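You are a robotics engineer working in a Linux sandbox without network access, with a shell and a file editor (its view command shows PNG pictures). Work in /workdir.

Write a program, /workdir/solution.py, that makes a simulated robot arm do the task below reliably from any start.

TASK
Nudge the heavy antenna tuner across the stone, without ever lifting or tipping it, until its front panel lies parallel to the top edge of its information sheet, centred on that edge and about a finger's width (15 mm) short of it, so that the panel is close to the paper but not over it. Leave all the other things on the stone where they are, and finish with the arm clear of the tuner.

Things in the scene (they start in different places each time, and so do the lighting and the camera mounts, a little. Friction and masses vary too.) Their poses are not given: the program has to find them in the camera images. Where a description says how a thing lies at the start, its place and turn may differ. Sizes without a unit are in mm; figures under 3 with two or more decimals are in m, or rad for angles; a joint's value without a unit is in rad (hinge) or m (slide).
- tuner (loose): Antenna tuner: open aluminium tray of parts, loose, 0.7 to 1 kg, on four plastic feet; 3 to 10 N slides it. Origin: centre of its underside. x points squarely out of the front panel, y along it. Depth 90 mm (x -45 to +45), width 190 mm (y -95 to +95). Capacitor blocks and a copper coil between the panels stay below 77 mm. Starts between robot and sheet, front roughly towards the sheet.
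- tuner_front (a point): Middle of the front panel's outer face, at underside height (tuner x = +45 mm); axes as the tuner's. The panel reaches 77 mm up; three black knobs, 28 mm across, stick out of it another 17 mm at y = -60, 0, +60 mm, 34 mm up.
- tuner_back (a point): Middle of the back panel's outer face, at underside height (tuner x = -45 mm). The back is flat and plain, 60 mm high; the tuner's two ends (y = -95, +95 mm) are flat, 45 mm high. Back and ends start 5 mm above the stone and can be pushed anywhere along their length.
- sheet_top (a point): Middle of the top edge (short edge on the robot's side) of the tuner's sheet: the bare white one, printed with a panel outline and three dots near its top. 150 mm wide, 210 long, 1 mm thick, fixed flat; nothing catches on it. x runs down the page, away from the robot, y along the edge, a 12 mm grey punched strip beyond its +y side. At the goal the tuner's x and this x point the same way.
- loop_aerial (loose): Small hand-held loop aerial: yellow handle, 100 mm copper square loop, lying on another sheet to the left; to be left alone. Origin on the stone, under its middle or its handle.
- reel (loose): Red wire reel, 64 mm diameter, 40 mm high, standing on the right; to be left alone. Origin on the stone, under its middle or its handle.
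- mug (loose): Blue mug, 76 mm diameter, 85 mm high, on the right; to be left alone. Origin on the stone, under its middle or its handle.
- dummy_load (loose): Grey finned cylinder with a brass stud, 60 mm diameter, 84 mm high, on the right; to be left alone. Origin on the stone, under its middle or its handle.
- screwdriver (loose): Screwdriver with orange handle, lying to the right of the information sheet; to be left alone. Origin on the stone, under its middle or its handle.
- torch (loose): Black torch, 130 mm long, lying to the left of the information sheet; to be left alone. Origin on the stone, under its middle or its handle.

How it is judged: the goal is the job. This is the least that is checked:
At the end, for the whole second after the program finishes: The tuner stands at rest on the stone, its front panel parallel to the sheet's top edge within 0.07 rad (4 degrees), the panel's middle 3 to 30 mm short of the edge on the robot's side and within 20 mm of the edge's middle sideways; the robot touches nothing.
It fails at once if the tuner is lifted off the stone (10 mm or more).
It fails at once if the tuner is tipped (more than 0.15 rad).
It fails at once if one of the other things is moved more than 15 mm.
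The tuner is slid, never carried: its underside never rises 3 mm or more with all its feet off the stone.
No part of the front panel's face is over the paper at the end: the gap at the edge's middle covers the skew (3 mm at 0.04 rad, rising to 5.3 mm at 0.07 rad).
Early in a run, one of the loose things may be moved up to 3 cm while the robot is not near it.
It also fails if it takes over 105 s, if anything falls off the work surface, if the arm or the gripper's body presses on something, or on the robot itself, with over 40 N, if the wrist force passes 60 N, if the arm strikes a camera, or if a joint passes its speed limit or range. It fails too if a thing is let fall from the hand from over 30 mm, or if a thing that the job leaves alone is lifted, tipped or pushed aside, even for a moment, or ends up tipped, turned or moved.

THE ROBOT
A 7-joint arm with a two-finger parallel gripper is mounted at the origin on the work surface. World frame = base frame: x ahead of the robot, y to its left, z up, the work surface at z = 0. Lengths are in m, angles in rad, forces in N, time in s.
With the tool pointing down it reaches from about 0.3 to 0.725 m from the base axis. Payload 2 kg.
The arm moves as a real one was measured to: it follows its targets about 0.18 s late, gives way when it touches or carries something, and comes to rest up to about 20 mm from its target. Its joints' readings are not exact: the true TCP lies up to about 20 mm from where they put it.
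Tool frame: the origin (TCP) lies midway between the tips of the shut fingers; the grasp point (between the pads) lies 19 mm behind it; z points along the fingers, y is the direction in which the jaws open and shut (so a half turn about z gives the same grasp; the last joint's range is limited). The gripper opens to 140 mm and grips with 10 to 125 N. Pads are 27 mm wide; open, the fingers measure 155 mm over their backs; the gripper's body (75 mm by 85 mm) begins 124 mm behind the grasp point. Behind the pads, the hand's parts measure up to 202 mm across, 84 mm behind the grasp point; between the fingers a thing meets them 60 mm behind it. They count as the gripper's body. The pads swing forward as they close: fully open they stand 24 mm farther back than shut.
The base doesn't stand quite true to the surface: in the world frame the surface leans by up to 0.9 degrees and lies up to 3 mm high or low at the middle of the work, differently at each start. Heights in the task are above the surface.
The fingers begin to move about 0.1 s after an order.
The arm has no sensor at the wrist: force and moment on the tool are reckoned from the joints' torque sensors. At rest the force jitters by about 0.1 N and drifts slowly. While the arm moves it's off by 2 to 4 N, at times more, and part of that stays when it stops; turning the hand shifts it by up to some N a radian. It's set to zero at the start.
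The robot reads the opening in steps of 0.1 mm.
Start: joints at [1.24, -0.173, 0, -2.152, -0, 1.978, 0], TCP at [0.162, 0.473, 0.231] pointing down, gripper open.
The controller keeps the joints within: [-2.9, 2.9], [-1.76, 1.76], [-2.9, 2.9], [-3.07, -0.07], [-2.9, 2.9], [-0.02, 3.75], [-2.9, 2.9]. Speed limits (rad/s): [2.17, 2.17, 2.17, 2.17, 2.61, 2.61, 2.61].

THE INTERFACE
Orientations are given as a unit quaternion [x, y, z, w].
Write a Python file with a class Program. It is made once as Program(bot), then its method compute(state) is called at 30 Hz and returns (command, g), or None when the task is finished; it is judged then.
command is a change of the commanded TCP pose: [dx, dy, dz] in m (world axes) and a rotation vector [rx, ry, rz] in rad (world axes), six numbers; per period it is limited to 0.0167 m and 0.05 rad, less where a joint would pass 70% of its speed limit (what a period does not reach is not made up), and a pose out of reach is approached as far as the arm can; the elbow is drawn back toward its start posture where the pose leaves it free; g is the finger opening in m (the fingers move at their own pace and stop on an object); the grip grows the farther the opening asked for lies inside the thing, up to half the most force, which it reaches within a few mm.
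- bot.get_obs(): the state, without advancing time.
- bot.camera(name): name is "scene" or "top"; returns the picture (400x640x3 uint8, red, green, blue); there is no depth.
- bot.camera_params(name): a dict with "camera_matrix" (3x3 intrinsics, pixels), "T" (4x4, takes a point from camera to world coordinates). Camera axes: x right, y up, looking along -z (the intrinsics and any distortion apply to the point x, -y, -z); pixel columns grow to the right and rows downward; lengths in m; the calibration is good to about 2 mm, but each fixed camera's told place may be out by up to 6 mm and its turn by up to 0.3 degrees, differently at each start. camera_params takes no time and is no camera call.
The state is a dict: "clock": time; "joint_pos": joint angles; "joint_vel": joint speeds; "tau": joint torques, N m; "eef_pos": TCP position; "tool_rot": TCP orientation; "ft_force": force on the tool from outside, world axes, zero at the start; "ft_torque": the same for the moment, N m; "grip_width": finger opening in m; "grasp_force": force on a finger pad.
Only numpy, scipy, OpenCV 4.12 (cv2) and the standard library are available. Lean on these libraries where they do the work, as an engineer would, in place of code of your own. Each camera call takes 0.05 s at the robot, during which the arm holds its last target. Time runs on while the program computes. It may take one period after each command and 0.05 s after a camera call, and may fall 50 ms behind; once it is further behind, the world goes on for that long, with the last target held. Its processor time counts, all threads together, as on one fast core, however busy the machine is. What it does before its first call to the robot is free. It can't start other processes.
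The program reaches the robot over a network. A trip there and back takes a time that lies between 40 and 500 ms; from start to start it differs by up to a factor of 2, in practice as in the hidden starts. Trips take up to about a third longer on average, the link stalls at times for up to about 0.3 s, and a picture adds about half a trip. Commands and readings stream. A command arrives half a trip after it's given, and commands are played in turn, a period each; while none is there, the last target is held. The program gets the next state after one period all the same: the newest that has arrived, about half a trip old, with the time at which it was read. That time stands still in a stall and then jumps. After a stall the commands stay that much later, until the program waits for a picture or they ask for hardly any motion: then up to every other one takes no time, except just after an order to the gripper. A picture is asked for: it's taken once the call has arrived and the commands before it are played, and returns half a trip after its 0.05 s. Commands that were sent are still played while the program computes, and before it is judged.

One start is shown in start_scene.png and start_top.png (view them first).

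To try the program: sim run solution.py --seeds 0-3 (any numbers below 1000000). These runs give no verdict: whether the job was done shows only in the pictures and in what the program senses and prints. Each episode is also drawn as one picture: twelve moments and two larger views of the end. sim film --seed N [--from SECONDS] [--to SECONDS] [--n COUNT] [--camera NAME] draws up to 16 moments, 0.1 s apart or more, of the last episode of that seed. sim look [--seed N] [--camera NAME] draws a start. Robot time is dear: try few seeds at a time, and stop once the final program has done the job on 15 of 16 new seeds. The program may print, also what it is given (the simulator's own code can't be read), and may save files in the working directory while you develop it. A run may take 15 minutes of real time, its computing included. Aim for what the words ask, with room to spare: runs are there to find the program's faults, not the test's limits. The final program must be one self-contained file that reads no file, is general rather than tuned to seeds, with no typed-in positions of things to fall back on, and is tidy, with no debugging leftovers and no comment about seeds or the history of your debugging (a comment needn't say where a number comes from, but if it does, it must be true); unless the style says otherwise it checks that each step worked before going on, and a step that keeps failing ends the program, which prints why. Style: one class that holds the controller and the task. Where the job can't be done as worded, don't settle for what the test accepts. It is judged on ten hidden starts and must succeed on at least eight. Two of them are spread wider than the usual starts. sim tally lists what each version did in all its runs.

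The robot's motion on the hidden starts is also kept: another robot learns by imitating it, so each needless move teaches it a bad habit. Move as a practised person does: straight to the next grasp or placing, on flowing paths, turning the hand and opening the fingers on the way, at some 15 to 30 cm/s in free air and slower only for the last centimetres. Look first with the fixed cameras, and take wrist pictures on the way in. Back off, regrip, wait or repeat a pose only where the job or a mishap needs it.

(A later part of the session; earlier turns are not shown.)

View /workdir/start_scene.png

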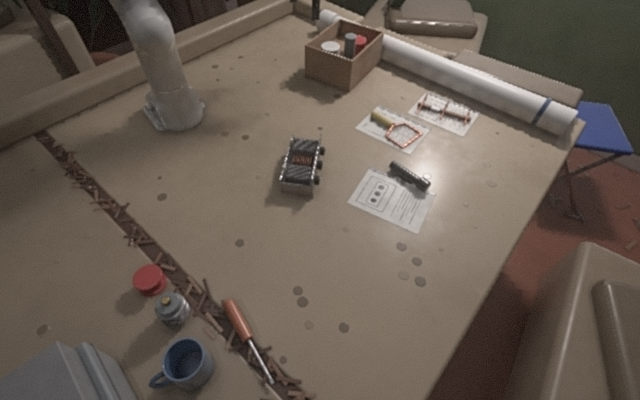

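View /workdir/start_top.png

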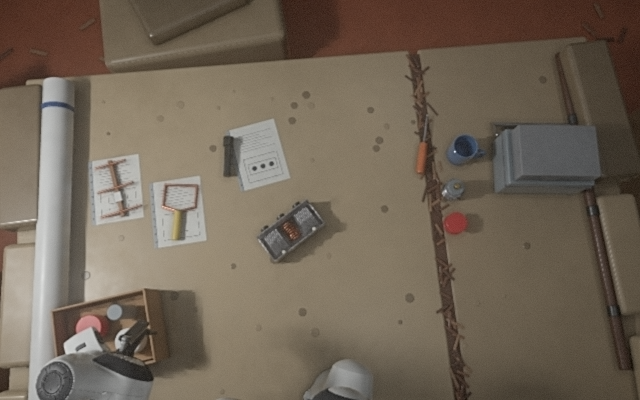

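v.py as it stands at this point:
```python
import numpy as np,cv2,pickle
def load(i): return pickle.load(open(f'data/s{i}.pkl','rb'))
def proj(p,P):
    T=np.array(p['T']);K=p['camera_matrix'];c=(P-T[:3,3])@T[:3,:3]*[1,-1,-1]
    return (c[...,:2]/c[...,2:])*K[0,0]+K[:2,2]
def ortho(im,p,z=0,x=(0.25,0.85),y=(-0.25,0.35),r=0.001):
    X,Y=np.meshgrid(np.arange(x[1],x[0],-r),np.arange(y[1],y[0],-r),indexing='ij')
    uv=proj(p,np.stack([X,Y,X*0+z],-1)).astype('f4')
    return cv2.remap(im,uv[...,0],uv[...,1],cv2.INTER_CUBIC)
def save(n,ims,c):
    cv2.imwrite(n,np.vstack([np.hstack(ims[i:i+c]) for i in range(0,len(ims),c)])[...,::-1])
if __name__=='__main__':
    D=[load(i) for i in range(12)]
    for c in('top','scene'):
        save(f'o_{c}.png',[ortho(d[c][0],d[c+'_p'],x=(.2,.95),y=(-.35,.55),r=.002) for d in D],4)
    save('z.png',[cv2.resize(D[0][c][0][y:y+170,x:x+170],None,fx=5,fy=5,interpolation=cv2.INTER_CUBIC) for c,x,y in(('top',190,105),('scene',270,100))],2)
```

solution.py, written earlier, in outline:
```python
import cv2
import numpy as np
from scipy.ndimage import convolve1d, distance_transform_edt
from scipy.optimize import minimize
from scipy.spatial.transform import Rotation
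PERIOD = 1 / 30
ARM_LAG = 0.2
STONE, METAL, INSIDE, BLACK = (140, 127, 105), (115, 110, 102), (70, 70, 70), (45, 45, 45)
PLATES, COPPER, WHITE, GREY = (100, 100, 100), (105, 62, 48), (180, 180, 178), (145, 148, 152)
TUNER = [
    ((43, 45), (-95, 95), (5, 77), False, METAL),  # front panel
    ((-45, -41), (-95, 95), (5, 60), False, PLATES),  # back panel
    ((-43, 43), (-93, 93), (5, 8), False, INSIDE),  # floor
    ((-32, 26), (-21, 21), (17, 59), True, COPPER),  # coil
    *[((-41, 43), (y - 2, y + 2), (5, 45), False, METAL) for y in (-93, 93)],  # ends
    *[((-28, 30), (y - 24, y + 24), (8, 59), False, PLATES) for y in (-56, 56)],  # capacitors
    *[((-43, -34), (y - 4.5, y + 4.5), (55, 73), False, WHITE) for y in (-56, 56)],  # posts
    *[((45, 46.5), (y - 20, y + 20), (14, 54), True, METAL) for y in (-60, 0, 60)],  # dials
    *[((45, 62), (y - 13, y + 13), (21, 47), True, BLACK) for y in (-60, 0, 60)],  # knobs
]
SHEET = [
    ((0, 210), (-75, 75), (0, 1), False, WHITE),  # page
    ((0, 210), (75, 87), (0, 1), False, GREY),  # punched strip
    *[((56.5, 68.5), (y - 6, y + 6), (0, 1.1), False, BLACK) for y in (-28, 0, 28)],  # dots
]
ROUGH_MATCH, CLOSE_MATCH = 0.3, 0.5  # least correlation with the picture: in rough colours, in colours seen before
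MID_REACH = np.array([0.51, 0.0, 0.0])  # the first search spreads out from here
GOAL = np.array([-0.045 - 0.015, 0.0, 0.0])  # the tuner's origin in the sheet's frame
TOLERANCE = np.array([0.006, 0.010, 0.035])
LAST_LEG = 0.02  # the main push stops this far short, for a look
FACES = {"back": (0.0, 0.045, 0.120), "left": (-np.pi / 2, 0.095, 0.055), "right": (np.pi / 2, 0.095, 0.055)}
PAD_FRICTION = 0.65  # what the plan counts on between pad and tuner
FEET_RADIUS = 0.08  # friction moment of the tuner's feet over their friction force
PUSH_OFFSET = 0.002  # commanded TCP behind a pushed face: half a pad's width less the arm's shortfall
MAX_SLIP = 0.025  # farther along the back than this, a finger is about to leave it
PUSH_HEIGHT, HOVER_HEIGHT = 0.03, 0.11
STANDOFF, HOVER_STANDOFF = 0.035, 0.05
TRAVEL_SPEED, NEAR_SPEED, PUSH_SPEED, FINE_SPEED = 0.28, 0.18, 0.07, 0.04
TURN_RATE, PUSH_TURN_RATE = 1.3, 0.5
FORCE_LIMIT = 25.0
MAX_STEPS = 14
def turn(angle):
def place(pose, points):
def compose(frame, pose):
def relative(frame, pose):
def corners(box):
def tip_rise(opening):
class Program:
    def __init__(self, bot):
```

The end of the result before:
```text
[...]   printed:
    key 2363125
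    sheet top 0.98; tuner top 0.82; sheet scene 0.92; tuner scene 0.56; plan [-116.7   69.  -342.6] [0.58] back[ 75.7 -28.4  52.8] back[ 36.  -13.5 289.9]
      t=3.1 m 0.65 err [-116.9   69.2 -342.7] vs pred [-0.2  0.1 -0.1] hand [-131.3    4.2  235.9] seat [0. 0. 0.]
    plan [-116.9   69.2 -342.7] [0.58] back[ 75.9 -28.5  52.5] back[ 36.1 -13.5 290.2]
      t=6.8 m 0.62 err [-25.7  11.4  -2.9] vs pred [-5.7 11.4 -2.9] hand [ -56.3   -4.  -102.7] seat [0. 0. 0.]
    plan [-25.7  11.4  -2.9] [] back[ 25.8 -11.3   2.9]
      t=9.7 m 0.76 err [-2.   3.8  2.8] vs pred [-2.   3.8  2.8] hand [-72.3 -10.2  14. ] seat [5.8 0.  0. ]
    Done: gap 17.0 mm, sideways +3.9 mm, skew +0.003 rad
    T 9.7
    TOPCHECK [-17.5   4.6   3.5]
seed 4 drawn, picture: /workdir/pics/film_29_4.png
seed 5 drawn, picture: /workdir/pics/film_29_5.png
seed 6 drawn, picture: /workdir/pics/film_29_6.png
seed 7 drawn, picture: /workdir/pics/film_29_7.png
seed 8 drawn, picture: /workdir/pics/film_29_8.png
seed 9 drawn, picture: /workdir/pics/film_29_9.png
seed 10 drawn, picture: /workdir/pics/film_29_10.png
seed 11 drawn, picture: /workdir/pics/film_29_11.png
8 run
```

```bash
cd /workdir; sim film --seed 9 --from 2.5 --to 14 --n 16 --camera scene | tee f.txt; cp $(grep -o '/workdir/pics/.*png' f.txt) f.png
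cat > t6.py <<'E'
from solution import *
from v import save
import pickle,sys
ims=[]
for k in sys.argv[1:]:
    cams,goal,rec,log=pickle.load(open(f'data/r_{k}.pkl','rb'));p=Program.__new__(Program);p.cameras=cams
    for a,pose,st in rec[4:]:
        uv=p.project('scene',np.r_[pose[:2],.05]).astype(int);im=cv2.resize(a[2][uv[1]-70:uv[1]+70,uv[0]-70:uv[0]+70],None,fx=3,fy=3,interpolation=cv2.INTER_CUBIC)
        for q in p.project('scene',place(pose,np.array([[x,y,z] for x,z in((.045,.077),(-.045,.06),(.045,.005)) for y in(-.095,.095)]))):cv2.circle(im,tuple(((q-uv+70.5)*3).astype(int).tolist()),2,(0,255,0),-1)
        ims.append(im)
    t=np.array([s['clock'] for _,s in log]);P=np.array([s['eef_pos'] for _,s in log]);T=np.arange(0,t[-1],.2)
    print(np.round(np.linalg.norm(np.diff([np.interp(T,t,c) for c in P.T]),axis=0)*500).astype(int).tolist())
ims+=[ims[0]*0]*(-len(ims)%4);save('z.png',ims,4)
E
python3 t6.py 2642875 2244713 2530198
```

View /workdir/f.png

View /workdir/z.png

```text
picture: /workdir/pics/part_0_9.png
[0, 0, 0, 0, 0, 0, 0, 0, 0, 9, 24, 29, 29, 28, 27, 26, 27, 28, 16, 12, 5, 1, 0, 8, 17, 14, 7, 8, 5, 7, 8, 7, 7, 7, 5, 1, 1, 6, 13, 13, 14, 14, 18, 13, 9, 9, 1, 0, 2, 7, 7, 4, 3, 4, 4, 4, 1, 1, 1, 0, 0, 1, 3, 3, 2, 0, 1, 8, 13, 14, 14, 3, 1, 1, 10, 21, 29, 28, 29, 29, 28]
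[0, 0, 0, 0, 0, 0, 0, 0, 3, 12, 17, 16, 16, 16, 17, 19, 19, 19, 12, 8, 5, 0, 1, 11, 19, 12, 7, 5, 6, 7, 7, 7, 5, 1, 0, 5, 14, 12, 13, 14, 19, 18, 9, 7, 0, 0, 3, 5, 8, 7, 7, 7, 7, 7, 3, 1, 0, 0, 0, 0, 3, 4, 4, 1, 0, 2, 9, 15, 15, 13, 2, 0, 6, 17, 27, 30]
[0, 0, 0, 0, 0, 0, 0, 0, 0, 8, 24, 30, 29, 28, 28, 27, 27, 27, 26, 8, 8, 6, 0, 0, 5, 16, 17, 7, 9, 8, 5, 7, 7, 7, 4, 2, 2, 0, 0, 0, 3, 4, 4, 3, 1, 0, 2, 8, 14, 12, 12, 3, 0, 0, 7, 17, 28, 30, 29, 29]
```

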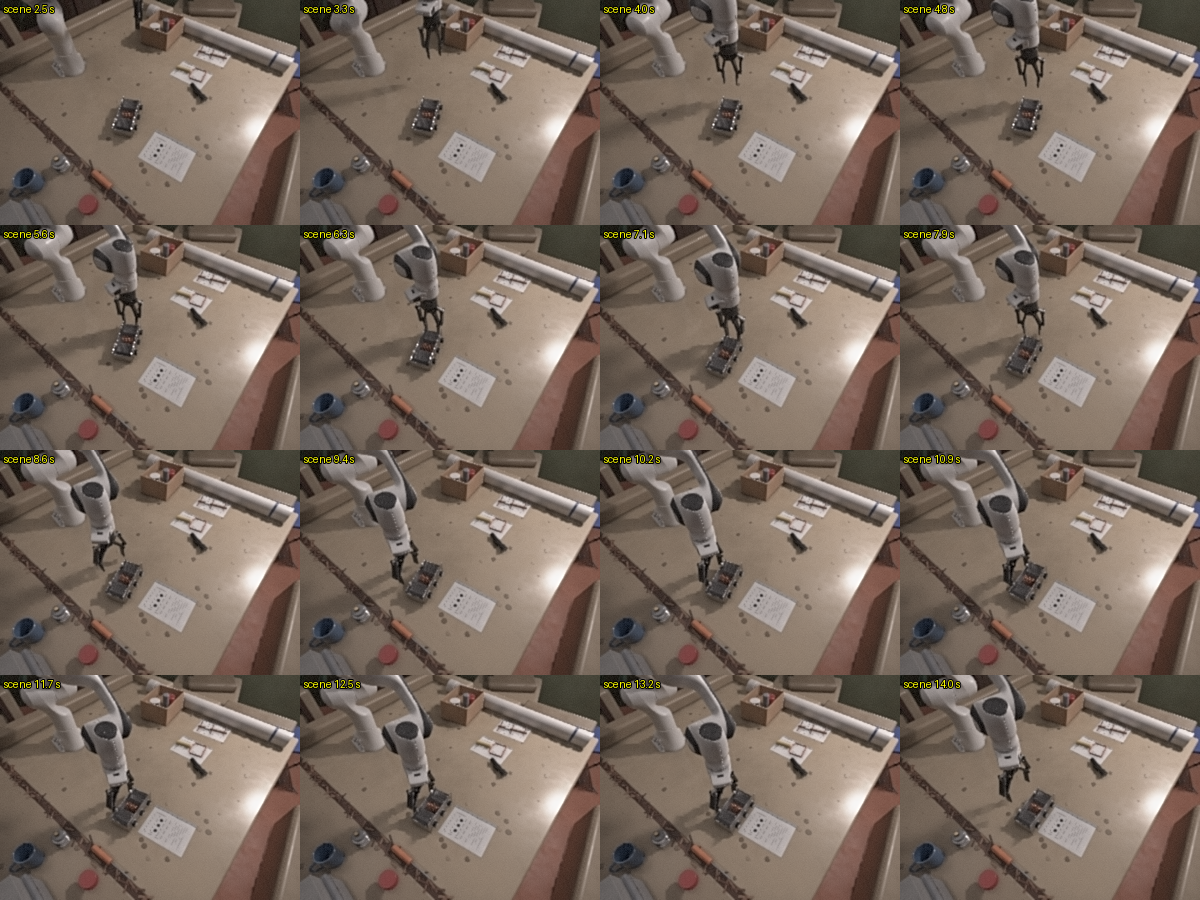

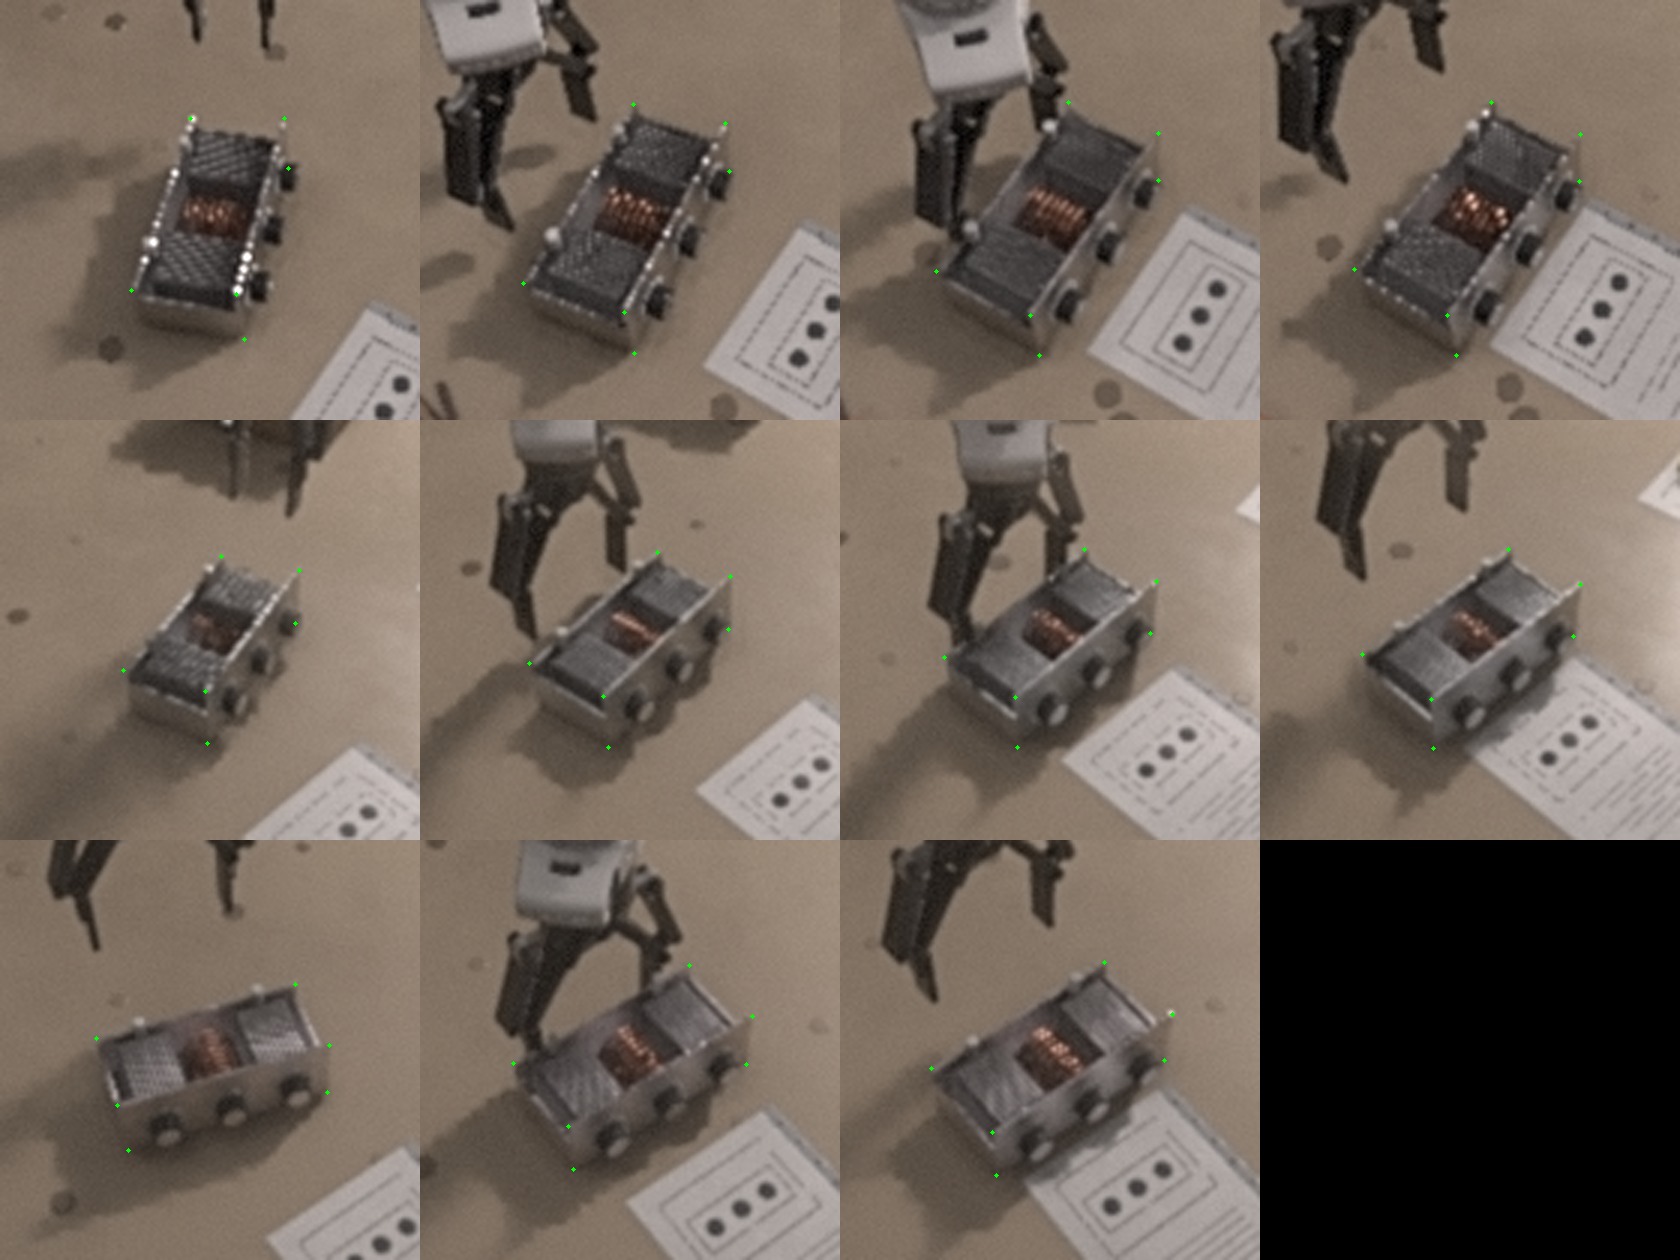

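```bash
cd /workdir; cat > stress.py <<'E'
    def survey(s):
        super().survey();s.n=0
        g={'2398908':[-.02,.10,.15],'2918701':[0,.13,0],'2642875':[0,-.04,-.2],'2457186':[-.01,.03,.3]}.get(s.key)
        if g: s.goal=compose(s.goal,np.array(g))
        if s.key=='2574831': s.tuner=s.tuner+[.022,.022,.15]
    def look(s):
        super().look();s.n+=1
        if s.n==2 and s.key=='2574831': s.goal=compose(s.goal,np.array([0,-.035,0]))
        if s.n==3 and s.key=='2783180': s.goal=compose(s.goal,np.array([0,.02,0]))
    def run(s): yield from Base.run(s)
E
cat solution.py devtail.py stress.py > dev.py; for i in 1-3 6 8-9; do sim run dev.py --seeds $i; done
```

```text
seed 1: ran (17.38 s, 0.76 s of it while the program computed)
  peaks (forces smoothed over 0.04 s; joint_speed as a share of its limit): {'wrist_N': 3.5, 'joint_speed': 0.62}
  printed:
    key 2574831
    sheet top 0.95; tuner top 0.83; sheet scene 0.96; tuner scene 0.62; plan [-82.8   4.5  75.2] [0.21] back[ 30.5  -2.3 -43.1] back[ 32.1  -4.3 -32.1]
      t=3.3 m 0.83 err [-109.1  -12.2  -74.3] vs pred [ -27.5  -14.7 -149.4] hand [-84.6  26.6 185.6] seat [0. 0. 0.]
    plan [-109.1  -12.2  -74.3] [0.26] back[44.2  7.4 54.4] back[44.6  7.4 19.9]
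      t=6.4 m 0.81 err [-24.5  -2.4   8.2] vs pred [-4.5 -2.4  8.2] hand [-52.8  -0.4 -21.6] seat [0. 0. 0.]
    plan [-24.5  32.6   8.2] [2.54, 0.02] left[32.4  0.4 -6.7] back[15.8 -0.2 -1.5]
      t=8.7 m 0.81 err [-24.6  33.2   3.5] vs pred [-0.1  0.6 -4.7] hand [  -28.3   131.6 -1337.8] seat [4.5 0.  0. ]
    plan [-24.6  33.2   3.5] [2.55, 0.02] left[33.   0.4 -3.3] back[15.9 -0.2 -0.2]
      t=12.8 m 0.84 err [-19.5   2.4  -0.7] vs pred [ 4.6  2.3 -0.9] hand [ -92.7   20.9 -151.5] seat [4.5 0.  0. ]
    plan [-19.5   2.4  -0.7] [] back[19.5 -2.4  0.7]
      t=15.7 m 0.83 err [ 0.   0.6 -2.1] vs pred [ 0.   0.6 -2.1] hand [-80.3   0.7 -10. ] seat [4.5 0.  0. ]
    Done: gap 15.0 mm, sideways +0.5 mm, skew -0.002 rad
seed 2: ran (11.85 s, 0.72 s of it while the program computed)
  peaks (forces smoothed over 0.04 s; joint_speed as a share of its limit): {'wrist_N': 3.84, 'joint_speed': 0.23}
  printed:
    key 2457186
    sheet top 0.94; tuner top 0.87; sheet scene 0.94; tuner scene 0.57; plan [ -79.2   32.1 -701.2] [0.9] back[ 30.9 -18.1 389.1] back[ 41.    5.  312.1]
      t=3.8 m 0.75 err [ -79.5   32.5 -707. ] vs pred [-0.6  0.1 -5.9] hand [-148.5    6.4  194.8] seat [0. 0. 0.]
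    plan [ -79.5   32.5 -707. ] [0.9] back[ 31.1 -18.3 391.9] back[ 41.4   5.  315.2]
      t=7.2 m 0.68 err [-17.4   8.5 -18.8] vs pred [  2.6   8.5 -18.8] hand [ -70.7   -6.1 -105.3] seat [0. 0. 0.]
    plan [-17.4   8.5 -18.8] [] back[17.5 -8.3 18.8]
      t=9.9 m 0.83 err [-0.5  5.7  5.2] vs pred [-0.5  5.7  5.2] hand [-79.5 -18.1  -6.4] seat [-2.4  0.   0. ]
    Done: gap 15.5 mm, sideways +6.0 mm, skew +0.005 rad
seed 3: ran (17.31 s, 0.62 s of it while the program computed)
  peaks (forces smoothed over 0.04 s; joint_speed as a share of its limit): {'wrist_N': 4.65, 'joint_speed': 0.62}
  printed:
    key 2398908
    sheet top 0.96; tuner top 0.86; sheet scene 0.94; tuner scene 0.61; plan [-115.7  -93.1 -466.5] [1.93, 0.24] right[105.5 -16.5 353.7] back[ 50.1   0.  112.7]
      t=4.4 m 0.72 err [-115.8  -93.3 -470.2] vs pred [-0.  -0.1 -3.8] hand [-115.6  -99.2 1562.5] seat [0. 0. 0.]
    plan [-115.8  -93.3 -470.2] [1.94, 0.24] right[106.  -16.6 356.5] back[ 49.8  -0.2 113.7]
      t=10.2 m 0.78 err [ -63.6   19.8 -127.7] vs pred [  4.1  17.4 -14. ] hand [-96.3 -67.1 304.8] seat [0. 0. 0.]
    plan [ -63.6   19.8 -127.7] [0.51] back[26.6 -8.8 -7.5] back[ 18.9  -6.3 135.1]
      t=12.6 m 0.79 err [-19.8   7.3 -15. ] vs pred [  0.2   7.3 -15. ] hand [-63.8   4.2 -62.4] seat [0. 0. 0.]
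    plan [-19.8   7.3 -15. ] [] back[19.9 -7.2 15. ]
      t=15.2 m 0.85 err [-0.7  2.2  6.3] vs pred [-0.7  2.2  6.3] hand [-78.6 -12.5 -10.7] seat [-0.1  0.   0. ]
    Done: gap 15.7 mm, sideways +2.5 mm, skew +0.006 rad
seed 1 drawn, picture: /workdir/pics/film_32_1.png
seed 2 drawn, picture: /workdir/pics/film_32_2.png
seed 3 drawn, picture: /workdir/pics/film_32_3.png
3 run
seed 6: ran (16.07 s, 0.76 s of it while the program computed)
  peaks (forces smoothed over 0.04 s; joint_speed as a share of its limit): {'wrist_N': 2.91, 'joint_speed': 0.64}
  printed:
    key 2918701
    sheet top 0.93; tuner top 0.86; sheet scene 0.85; tuner scene 0.52; plan [ -76.6 -109.2 -157. ] [2.09, 0.13] right[107.8  -8.9 133.8] back[38.   3.1 23.2]
      t=4.1 m 0.67 err [ -76.9 -108.7 -155.2] vs pred [-0.3  0.4  1.7] hand [-117.1  -95.5 1551.1] seat [0. 0. 0.]
    plan [ -76.9 -108.7 -155.2] [2.08, 0.13] right[107.3  -8.9 131.6] back[38.4  3.2 23.6]
      t=9.7 m 0.65 err [-65.   15.2  54.4] vs pred [-7.  17.8 78. ] hand [-92.  -34.5  73.5] seat [0. 0. 0.]
    plan [-65.   15.2  54.4] [0.54] back[ 25.4  -8.9 -65.8] back[19.4 -6.8 11.3]
      t=11.8 m 0.67 err [-25.9   3.8   3.1] vs pred [-5.9  3.8  3.1] hand [-52.    2.8  -4.2] seat [0. 0. 0.]
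    plan [-25.9   3.8   3.1] [] back[25.9 -3.8 -3.1]
      t=14.3 m 0.72 err [  0.    0.3 -10.4] vs pred [  0.    0.3 -10.4] hand [-78.9  -3.7  -4.8] seat [5.9 0.  0. ]
    Done: gap 15.0 mm, sideways -0.1 mm, skew -0.010 rad
seed 6 drawn, picture: /workdir/pics/film_33_6.png
1 run
seed 8: ran (19.28 s, 0.75 s of it while the program computed)
  peaks (forces smoothed over 0.04 s; joint_speed as a share of its limit): {'wrist_N': 3.66, 'joint_speed': 0.59}
  printed:
    key 2783180
    sheet top 0.96; tuner top 0.86; sheet scene 0.92; tuner scene 0.53; plan [ -80.9  -16.3 -124.4] [0.51] back[30.4 10.  73.9] back[29.6  9.7 50.4]
      t=4.0 m 0.74 err [ -80.9  -16.2 -122.2] vs pred [0.  0.  2.1] hand [-145.7   73.4  158.7] seat [0. 0. 0.]
    plan [ -80.9  -16.2 -122.2] [0.5] back[30.4  9.9 73.5] back[29.6  9.7 48.7]
      t=7.0 m 0.72 err [-18.   -2.5 -15.2] vs pred [  2.   -2.5 -15.2] hand [-63.1  -3.4 -11. ] seat [0. 0. 0.]
    plan [-18.   -2.5 -15.2] [] back[18.   2.6 15.2]
      t=9.4 m 0.73 err [-0.1  2.7 -6. ] vs pred [-0.1  2.7 -6. ] hand [-79.4  -4.    2.7] seat [-2.1  0.   0. ]
    plan [ -0.1 -17.3  -6. ] [inf, 0.02] right[17.4 -0.2  5.3] back[ 2.7 -0.   0.7]
      t=11.8 m 0.73 err [ -0.2 -17.3  -7.1] vs pred [-0.   0.1 -1.1] hand [ -76.7 -121.3  998.9] seat [-2.1  0.   0. ]
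    plan [ -0.2 -17.3  -7.1] [inf, 0.03] right[17.3 -0.3  6.3] back[ 2.6 -0.   0.8]
      t=16.2 m 0.75 err [ 7.3 13.4 16.7] vs pred [ 7.1 13.4 17.5] hand [-101.3  -52.4  242.7] seat [-2.1  0.   0. ]
    Stopped: the tuner is past its place (gap 7.7 mm, sideways +14.2 mm, skew +0.017 rad)
seed 9: ran (16.17 s, 0.8 s of it while the program computed)
  peaks (forces smoothed over 0.04 s; joint_speed as a share of its limit): {'wrist_N': 2.52, 'joint_speed': 0.63}
  printed:
    key 2642875
    sheet top 0.96; tuner top 0.84; sheet scene 0.96; tuner scene 0.66; plan [-108.1   86.7  579.4] [2.3, 0.29] left[ 109.6   21.  -450.4] back[  31.4    6.  -129. ]
      t=3.7 m 0.85 err [-108.2   86.6  578.1] vs pred [-0.1 -0.1 -1.3] hand [  -12.3   191.6 -1345.7] seat [0. 0. 0.]
    plan [-108.2   86.6  578.1] [2.3, 0.29] left[ 109.5   20.9 -448.5] back[  31.6    6.  -129.5]
      t=9.2 m 0.79 err [-46.   -7.8 163.6] vs pred [ 5.2 -0.4 34. ] hand [-101.9   47.9 -297.5] seat [0. 0. 0.]
    plan [-46.   -7.8 163.6] [0.43] back[ 14.9   4.1 -88.7] back[ 16.4   1.3 -74.9]
      t=11.7 m 0.79 err [-16.   -3.5  22.2] vs pred [-0.7 -3.5 22.2] hand [-56.6   1.1   9.4] seat [0. 0. 0.]
    plan [-16.   -3.5  22.2] [] back[ 16.    3.3 -22.2]
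      t=14.2 m 0.79 err [ -1.2   0.4 -16. ] vs pred [ -1.2   0.4 -16. ] hand [-74.8   4.1   3.2] seat [0.8 0.  0. ]
    Done: gap 16.3 mm, sideways -0.3 mm, skew -0.016 rad
seed 8 drawn, picture: /workdir/pics/film_35_8.png
seed 9 drawn, picture: /workdir/pics/film_35_9.png
2 run
```

```bash
cd /workdir; cat > t7.py <<'E'
from solution import *
import pickle,sys
np.set_printoptions(precision=0,suppress=True,linewidth=200)
for k in sys.argv[1:]:
    k,j=k.split(':');j=int(j)+4
    cams,goal,rec,log=pickle.load(open(f'data/r_{k}.pkl','rb'));p=Program.__new__(Program)
    t0,t1=rec[j-1][2]['clock'],rec[j][2]['clock'];T=rec[j][1];print(k)
    for c,st in log[::5]:
        if t1-3<st['clock']<t1+1:
            p.state=st;h=p.read_hand();r=relative(T,h[:3]);q=np.array([[x,s*(h[4]/2+y),0] for x in(-.0135,.0135) for y in(0,.008) for s in(1,-1)]);q=abs(place(r,q))[:,:2]-[.045,.095]
            print('%.1f'%st['clock'],relative(T,c[:3])*1e3,r*1e3,h[3:]*1e3,'clr %.0f'%(q.max(1).min()*1e3),Rotation.from_quat(st['tool_rot']).apply([0,0,1e3])[:2],st['ft_force'])
E
python3 t7.py 2783180:4 2918701:1 2642875:1
```

```text
2783180
13.3 [ -11. -141. 1547.] [ -55. -159. 1535.] [31. 55.] clr 50 [11.  5.] [ 2. -0. -2.]
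13.4 [ -10. -130. 1547.] [ -28. -158. 1551.] [32. 55.] clr 48 [13.  8.] [3. 1. 1.]
13.6 [ -10. -122. 1549.] [ -17. -153. 1557.] [28. 55.] clr 44 [13.  9.] [3. 0. 0.]
13.8 [  -9. -116. 1551.] [ -12. -143. 1558.] [25. 55.] clr 34 [11.  9.] [ 1. -0. -0.]
13.9 [  -9. -111. 1553.] [  -9. -135. 1560.] [25. 55.] clr 26 [11.  9.] [ 2.  0. -0.]
14.1 [  -9. -110. 1553.] [  -7. -128. 1562.] [25. 55.] clr 19 [11.  9.] [ 1. -0. -1.]
14.2 [  -9. -110. 1553.] [  -5. -121. 1565.] [25. 55.] clr 12 [11.  9.] [ 2. -1. -2.]
14.4 [  -9. -114. 1553.] [  -3. -115. 1567.] [25. 55.] clr 7 [11.  9.] [ 3. -2. -1.]
14.6 [ -14. -132. 1514.] [  -3. -114. 1568.] [25. 55.] clr 6 [10.  9.] [ 3. -1. -1.]
14.8 [ -34. -145. 1352.] [  -3. -114. 1569.] [25. 55.] clr 6 [10.  8.] [ 3. -1. -1.]
14.9 [ -55. -143. 1138.] [  -3. -116. 1567.] [25. 55.] clr 7 [10.  7.] [ 3.  2. -1.]
15.1 [ -75. -136.  921.] [  -9. -131. 1524.] [25. 55.] clr 21 [ 8. -2.] [3. 1. 1.]
15.3 [ -91. -120.  704.] [ -28. -150. 1357.] [21. 62.] clr 33 [-10.  -4.] [3. 1. 1.]
15.4 [-101.  -93.  488.] [ -50. -151. 1153.] [20. 74.] clr 34 [-24.  -1.] [ 2.  1. -1.]
15.6 [-106.  -65.  286.] [ -68. -143.  951.] [22. 86.] clr 51 [-26.  -1.] [ 1.  1. -2.]
15.8 [-100.  -37.  120.] [ -86. -123.  713.] [ 23. 101.] clr 57 [-26.  -3.] [0. 1. 1.]
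15.9 [-93. -16.   6.] [-96. -96. 509.] [ 24. 114.] clr 44 [-26.  -5.] [ 0.  2. -1.]
16.1 [-91. -12. -17.] [-101.  -66.  322.] [ 24. 120.] clr 25 [-25.  -5.] [-2.  2. -1.]
16.8 [-94. -12. -17.] [-94. -12.   7.] [ 25. 120.] clr 35 [-21.  -7.] [-0.  5. -0.]
16.9 [-114.  -11.  -17.] [-94. -12.   6.] [ 25. 120.] clr 35 [-21.  -7.] [-0.  4. -0.]
17.1 [-132.  -11.  -17.] [-94. -12.   5.] [ 25. 120.] clr 35 [-21.  -7.] [-0.  5. -0.]
2918701
6.8 [ -15. -157. 1440.] [ -34. -181. 1416.] [26. 55.] clr 67 [-20.  11.] [-1. -1. -2.]
6.9 [ -12. -146. 1454.] [ -31. -170. 1430.] [26. 55.] clr 57 [-19.  12.] [-1. -1. -1.]
7.1 [  -8. -135. 1468.] [ -27. -159. 1444.] [27. 55.] clr 46 [-17.  12.] [-3. -2. -1.]
7.2 [  -5. -124. 1482.] [ -24. -150. 1456.] [27. 55.] clr 38 [-16.  12.] [-2. -2. -0.]
7.4 [  -2. -116. 1492.] [ -20. -137. 1473.] [27. 55.] clr 25 [-14.  11.] [-1. -1. -0.]
7.6 [  -2. -115. 1493.] [ -16. -126. 1487.] [27. 55.] clr 15 [-13.  10.] [-1. -2. -0.]
7.8 [  -2. -115. 1493.] [ -12. -117. 1498.] [27. 55.] clr 6 [-12.  10.] [-1. -1. -1.]
7.9 [  -2. -119. 1493.] [ -11. -114. 1503.] [27. 55.] clr 3 [-11.  10.] [-2. -0. -0.]
8.1 [  -9. -136. 1453.] [ -11. -114. 1503.] [27. 55.] clr 3 [-11.  11.] [-2.  0.  1.]
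8.3 [ -28. -148. 1291.] [ -10. -114. 1501.] [27. 55.] clr 3 [-10.  11.] [-1.  1.  0.]
8.4 [ -49. -145. 1077.] [ -11. -122. 1485.] [28. 55.] clr 10 [-10.  12.] [-2.  2.  1.]
8.6 [ -68. -137.  861.] [ -19. -143. 1359.] [25. 59.] clr 27 [-18.  10.] [-0. -0.  1.]
8.7 [ -82. -120.  644.] [ -35. -149. 1197.] [22. 67.] clr 27 [-30.   8.] [-0. -1.  1.]
8.9 [-91. -93. 427.] [ -59. -142.  943.] [23. 82.] clr 39 [-34.   7.] [-0. -1.  0.]
9.1 [-94. -64. 225.] [ -76. -128.  727.] [25. 95.] clr 52 [-32.   8.] [-0. -3. -1.]
9.3 [-86. -36.  59.] [ -87. -104.  521.] [ 27. 109.] clr 49 [-29.   8.] [ 1. -3.  1.]
9.4 [-78. -16. -54.] [-93. -74. 316.] [ 27. 118.] clr 31 [-27.   5.] [ 1. -4.  1.]
9.6 [-76. -12. -78.] [-93. -47. 149.] [ 28. 120.] clr 25 [-22.   2.] [ 2. -1. -1.]
10.1 [-77. -10. -64.] [-83. -13. -58.] [ 31. 120.] clr 21 [-8.  1.] [-1. -0.  0.]
10.3 [-77.  -1.  -9.] [-83. -13. -60.] [ 31. 120.] clr 21 [-10.   1.] [-1. -1.  1.]
10.4 [-66.  -0.   0.] [-84. -13. -59.] [ 31. 120.] clr 21 [-10.   1.] [-1. -1.  1.]
10.6 [-55.  -0.  -0.] [-84.  -7. -39.] [ 31. 120.] clr 22 [-9.  1.] [-1. -2.  1.]
2642875
6.3 [  -29.   138. -1432.] [  -57.   163. -1289.] [31. 55.] clr 46 [13. -6.] [-5.  0. -1.]
6.4 [  -22.   129. -1473.] [  -49.   157. -1323.] [31. 55.] clr 40 [14. -7.] [-4.  1. -1.]
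6.6 [  -15.   119. -1514.] [  -42.   149. -1359.] [31. 55.] clr 33 [14. -7.] [-5.  3. -1.]
6.8 [   -9.   109. -1555.] [  -33.   138. -1411.] [31. 55.] clr 24 [14. -8.] [-5.  2. -1.]
6.9 [   -4.   100. -1593.] [  -26.   129. -1448.] [31. 55.] clr 17 [14. -9.] [-5.  0. -0.]
7.1 [   -2.    98. -1605.] [  -19.   120. -1489.] [31. 55.] clr 9 [14. -9.] [-4.  1. -1.]
7.3 [   -2.    97. -1605.] [  -13.   110. -1530.] [31. 55.] clr 0 [ 14. -10.] [-4.  3. -2.]
7.5 [   -2.    98. -1605.] [   -7.   101. -1565.] [31. 55.] clr -8 [ 14. -11.] [-4.  2.  0.]
7.6 [   -3.   111. -1593.] [   -5.    97. -1579.] [30. 55.] clr -11 [ 13. -10.] [-4.  2.  0.]
7.8 [  -16.   130. -1481.] [   -4.    97. -1582.] [29. 55.] clr -11 [12. -8.] [-4.  1. -0.]
7.9 [  -37.   134. -1276.] [   -4.    98. -1585.] [29. 55.] clr -11 [11. -6.] [-3. -1. -1.]
8.1 [  -57.   129. -1059.] [   -3.   110. -1568.] [28. 55.] clr 2 [10. -1.] [-3. -2. -1.]
8.3 [ -76.  119. -843.] [  -10.   130. -1464.] [23. 59.] clr 17 [-6. -1.] [-2.  0. -3.]
8.4 [ -88.   96. -626.] [  -30.   138. -1283.] [21. 69.] clr 20 [-24.   1.] [-2.  0. -2.]
8.6 [ -98.   68. -414.] [  -52.   129. -1064.] [22. 82.] clr 36 [-26.   3.] [-3.  1. -0.]
8.8 [ -97.   40. -234.] [ -73.  115. -839.] [25. 96.] clr 42 [-25.   6.] [-3.  0. -1.]
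8.9 [-90.  14. -92.] [ -86.   95. -643.] [ 27. 109.] clr 36 [-22.   7.] [-3. -1. -2.]
9.1 [-87.   4. -36.] [ -95.   72. -464.] [ 27. 117.] clr 24 [-21.   8.] [-3. -1. -1.]
9.8 [-87.   3. -32.] [-92.   5. -55.] [ 29. 120.] clr 30 [-0.  1.] [-3. -2. -0.]
10.0 [-80.   1.  -9.] [-92.   5. -53.] [ 29. 120.] clr 30 [-0.  1.] [-3. -2. -0.]
10.1 [-68.  -0.   0.] [-92.   5. -53.] [ 29. 120.] clr 30 [-0.  1.] [-3. -2. -0.]
```

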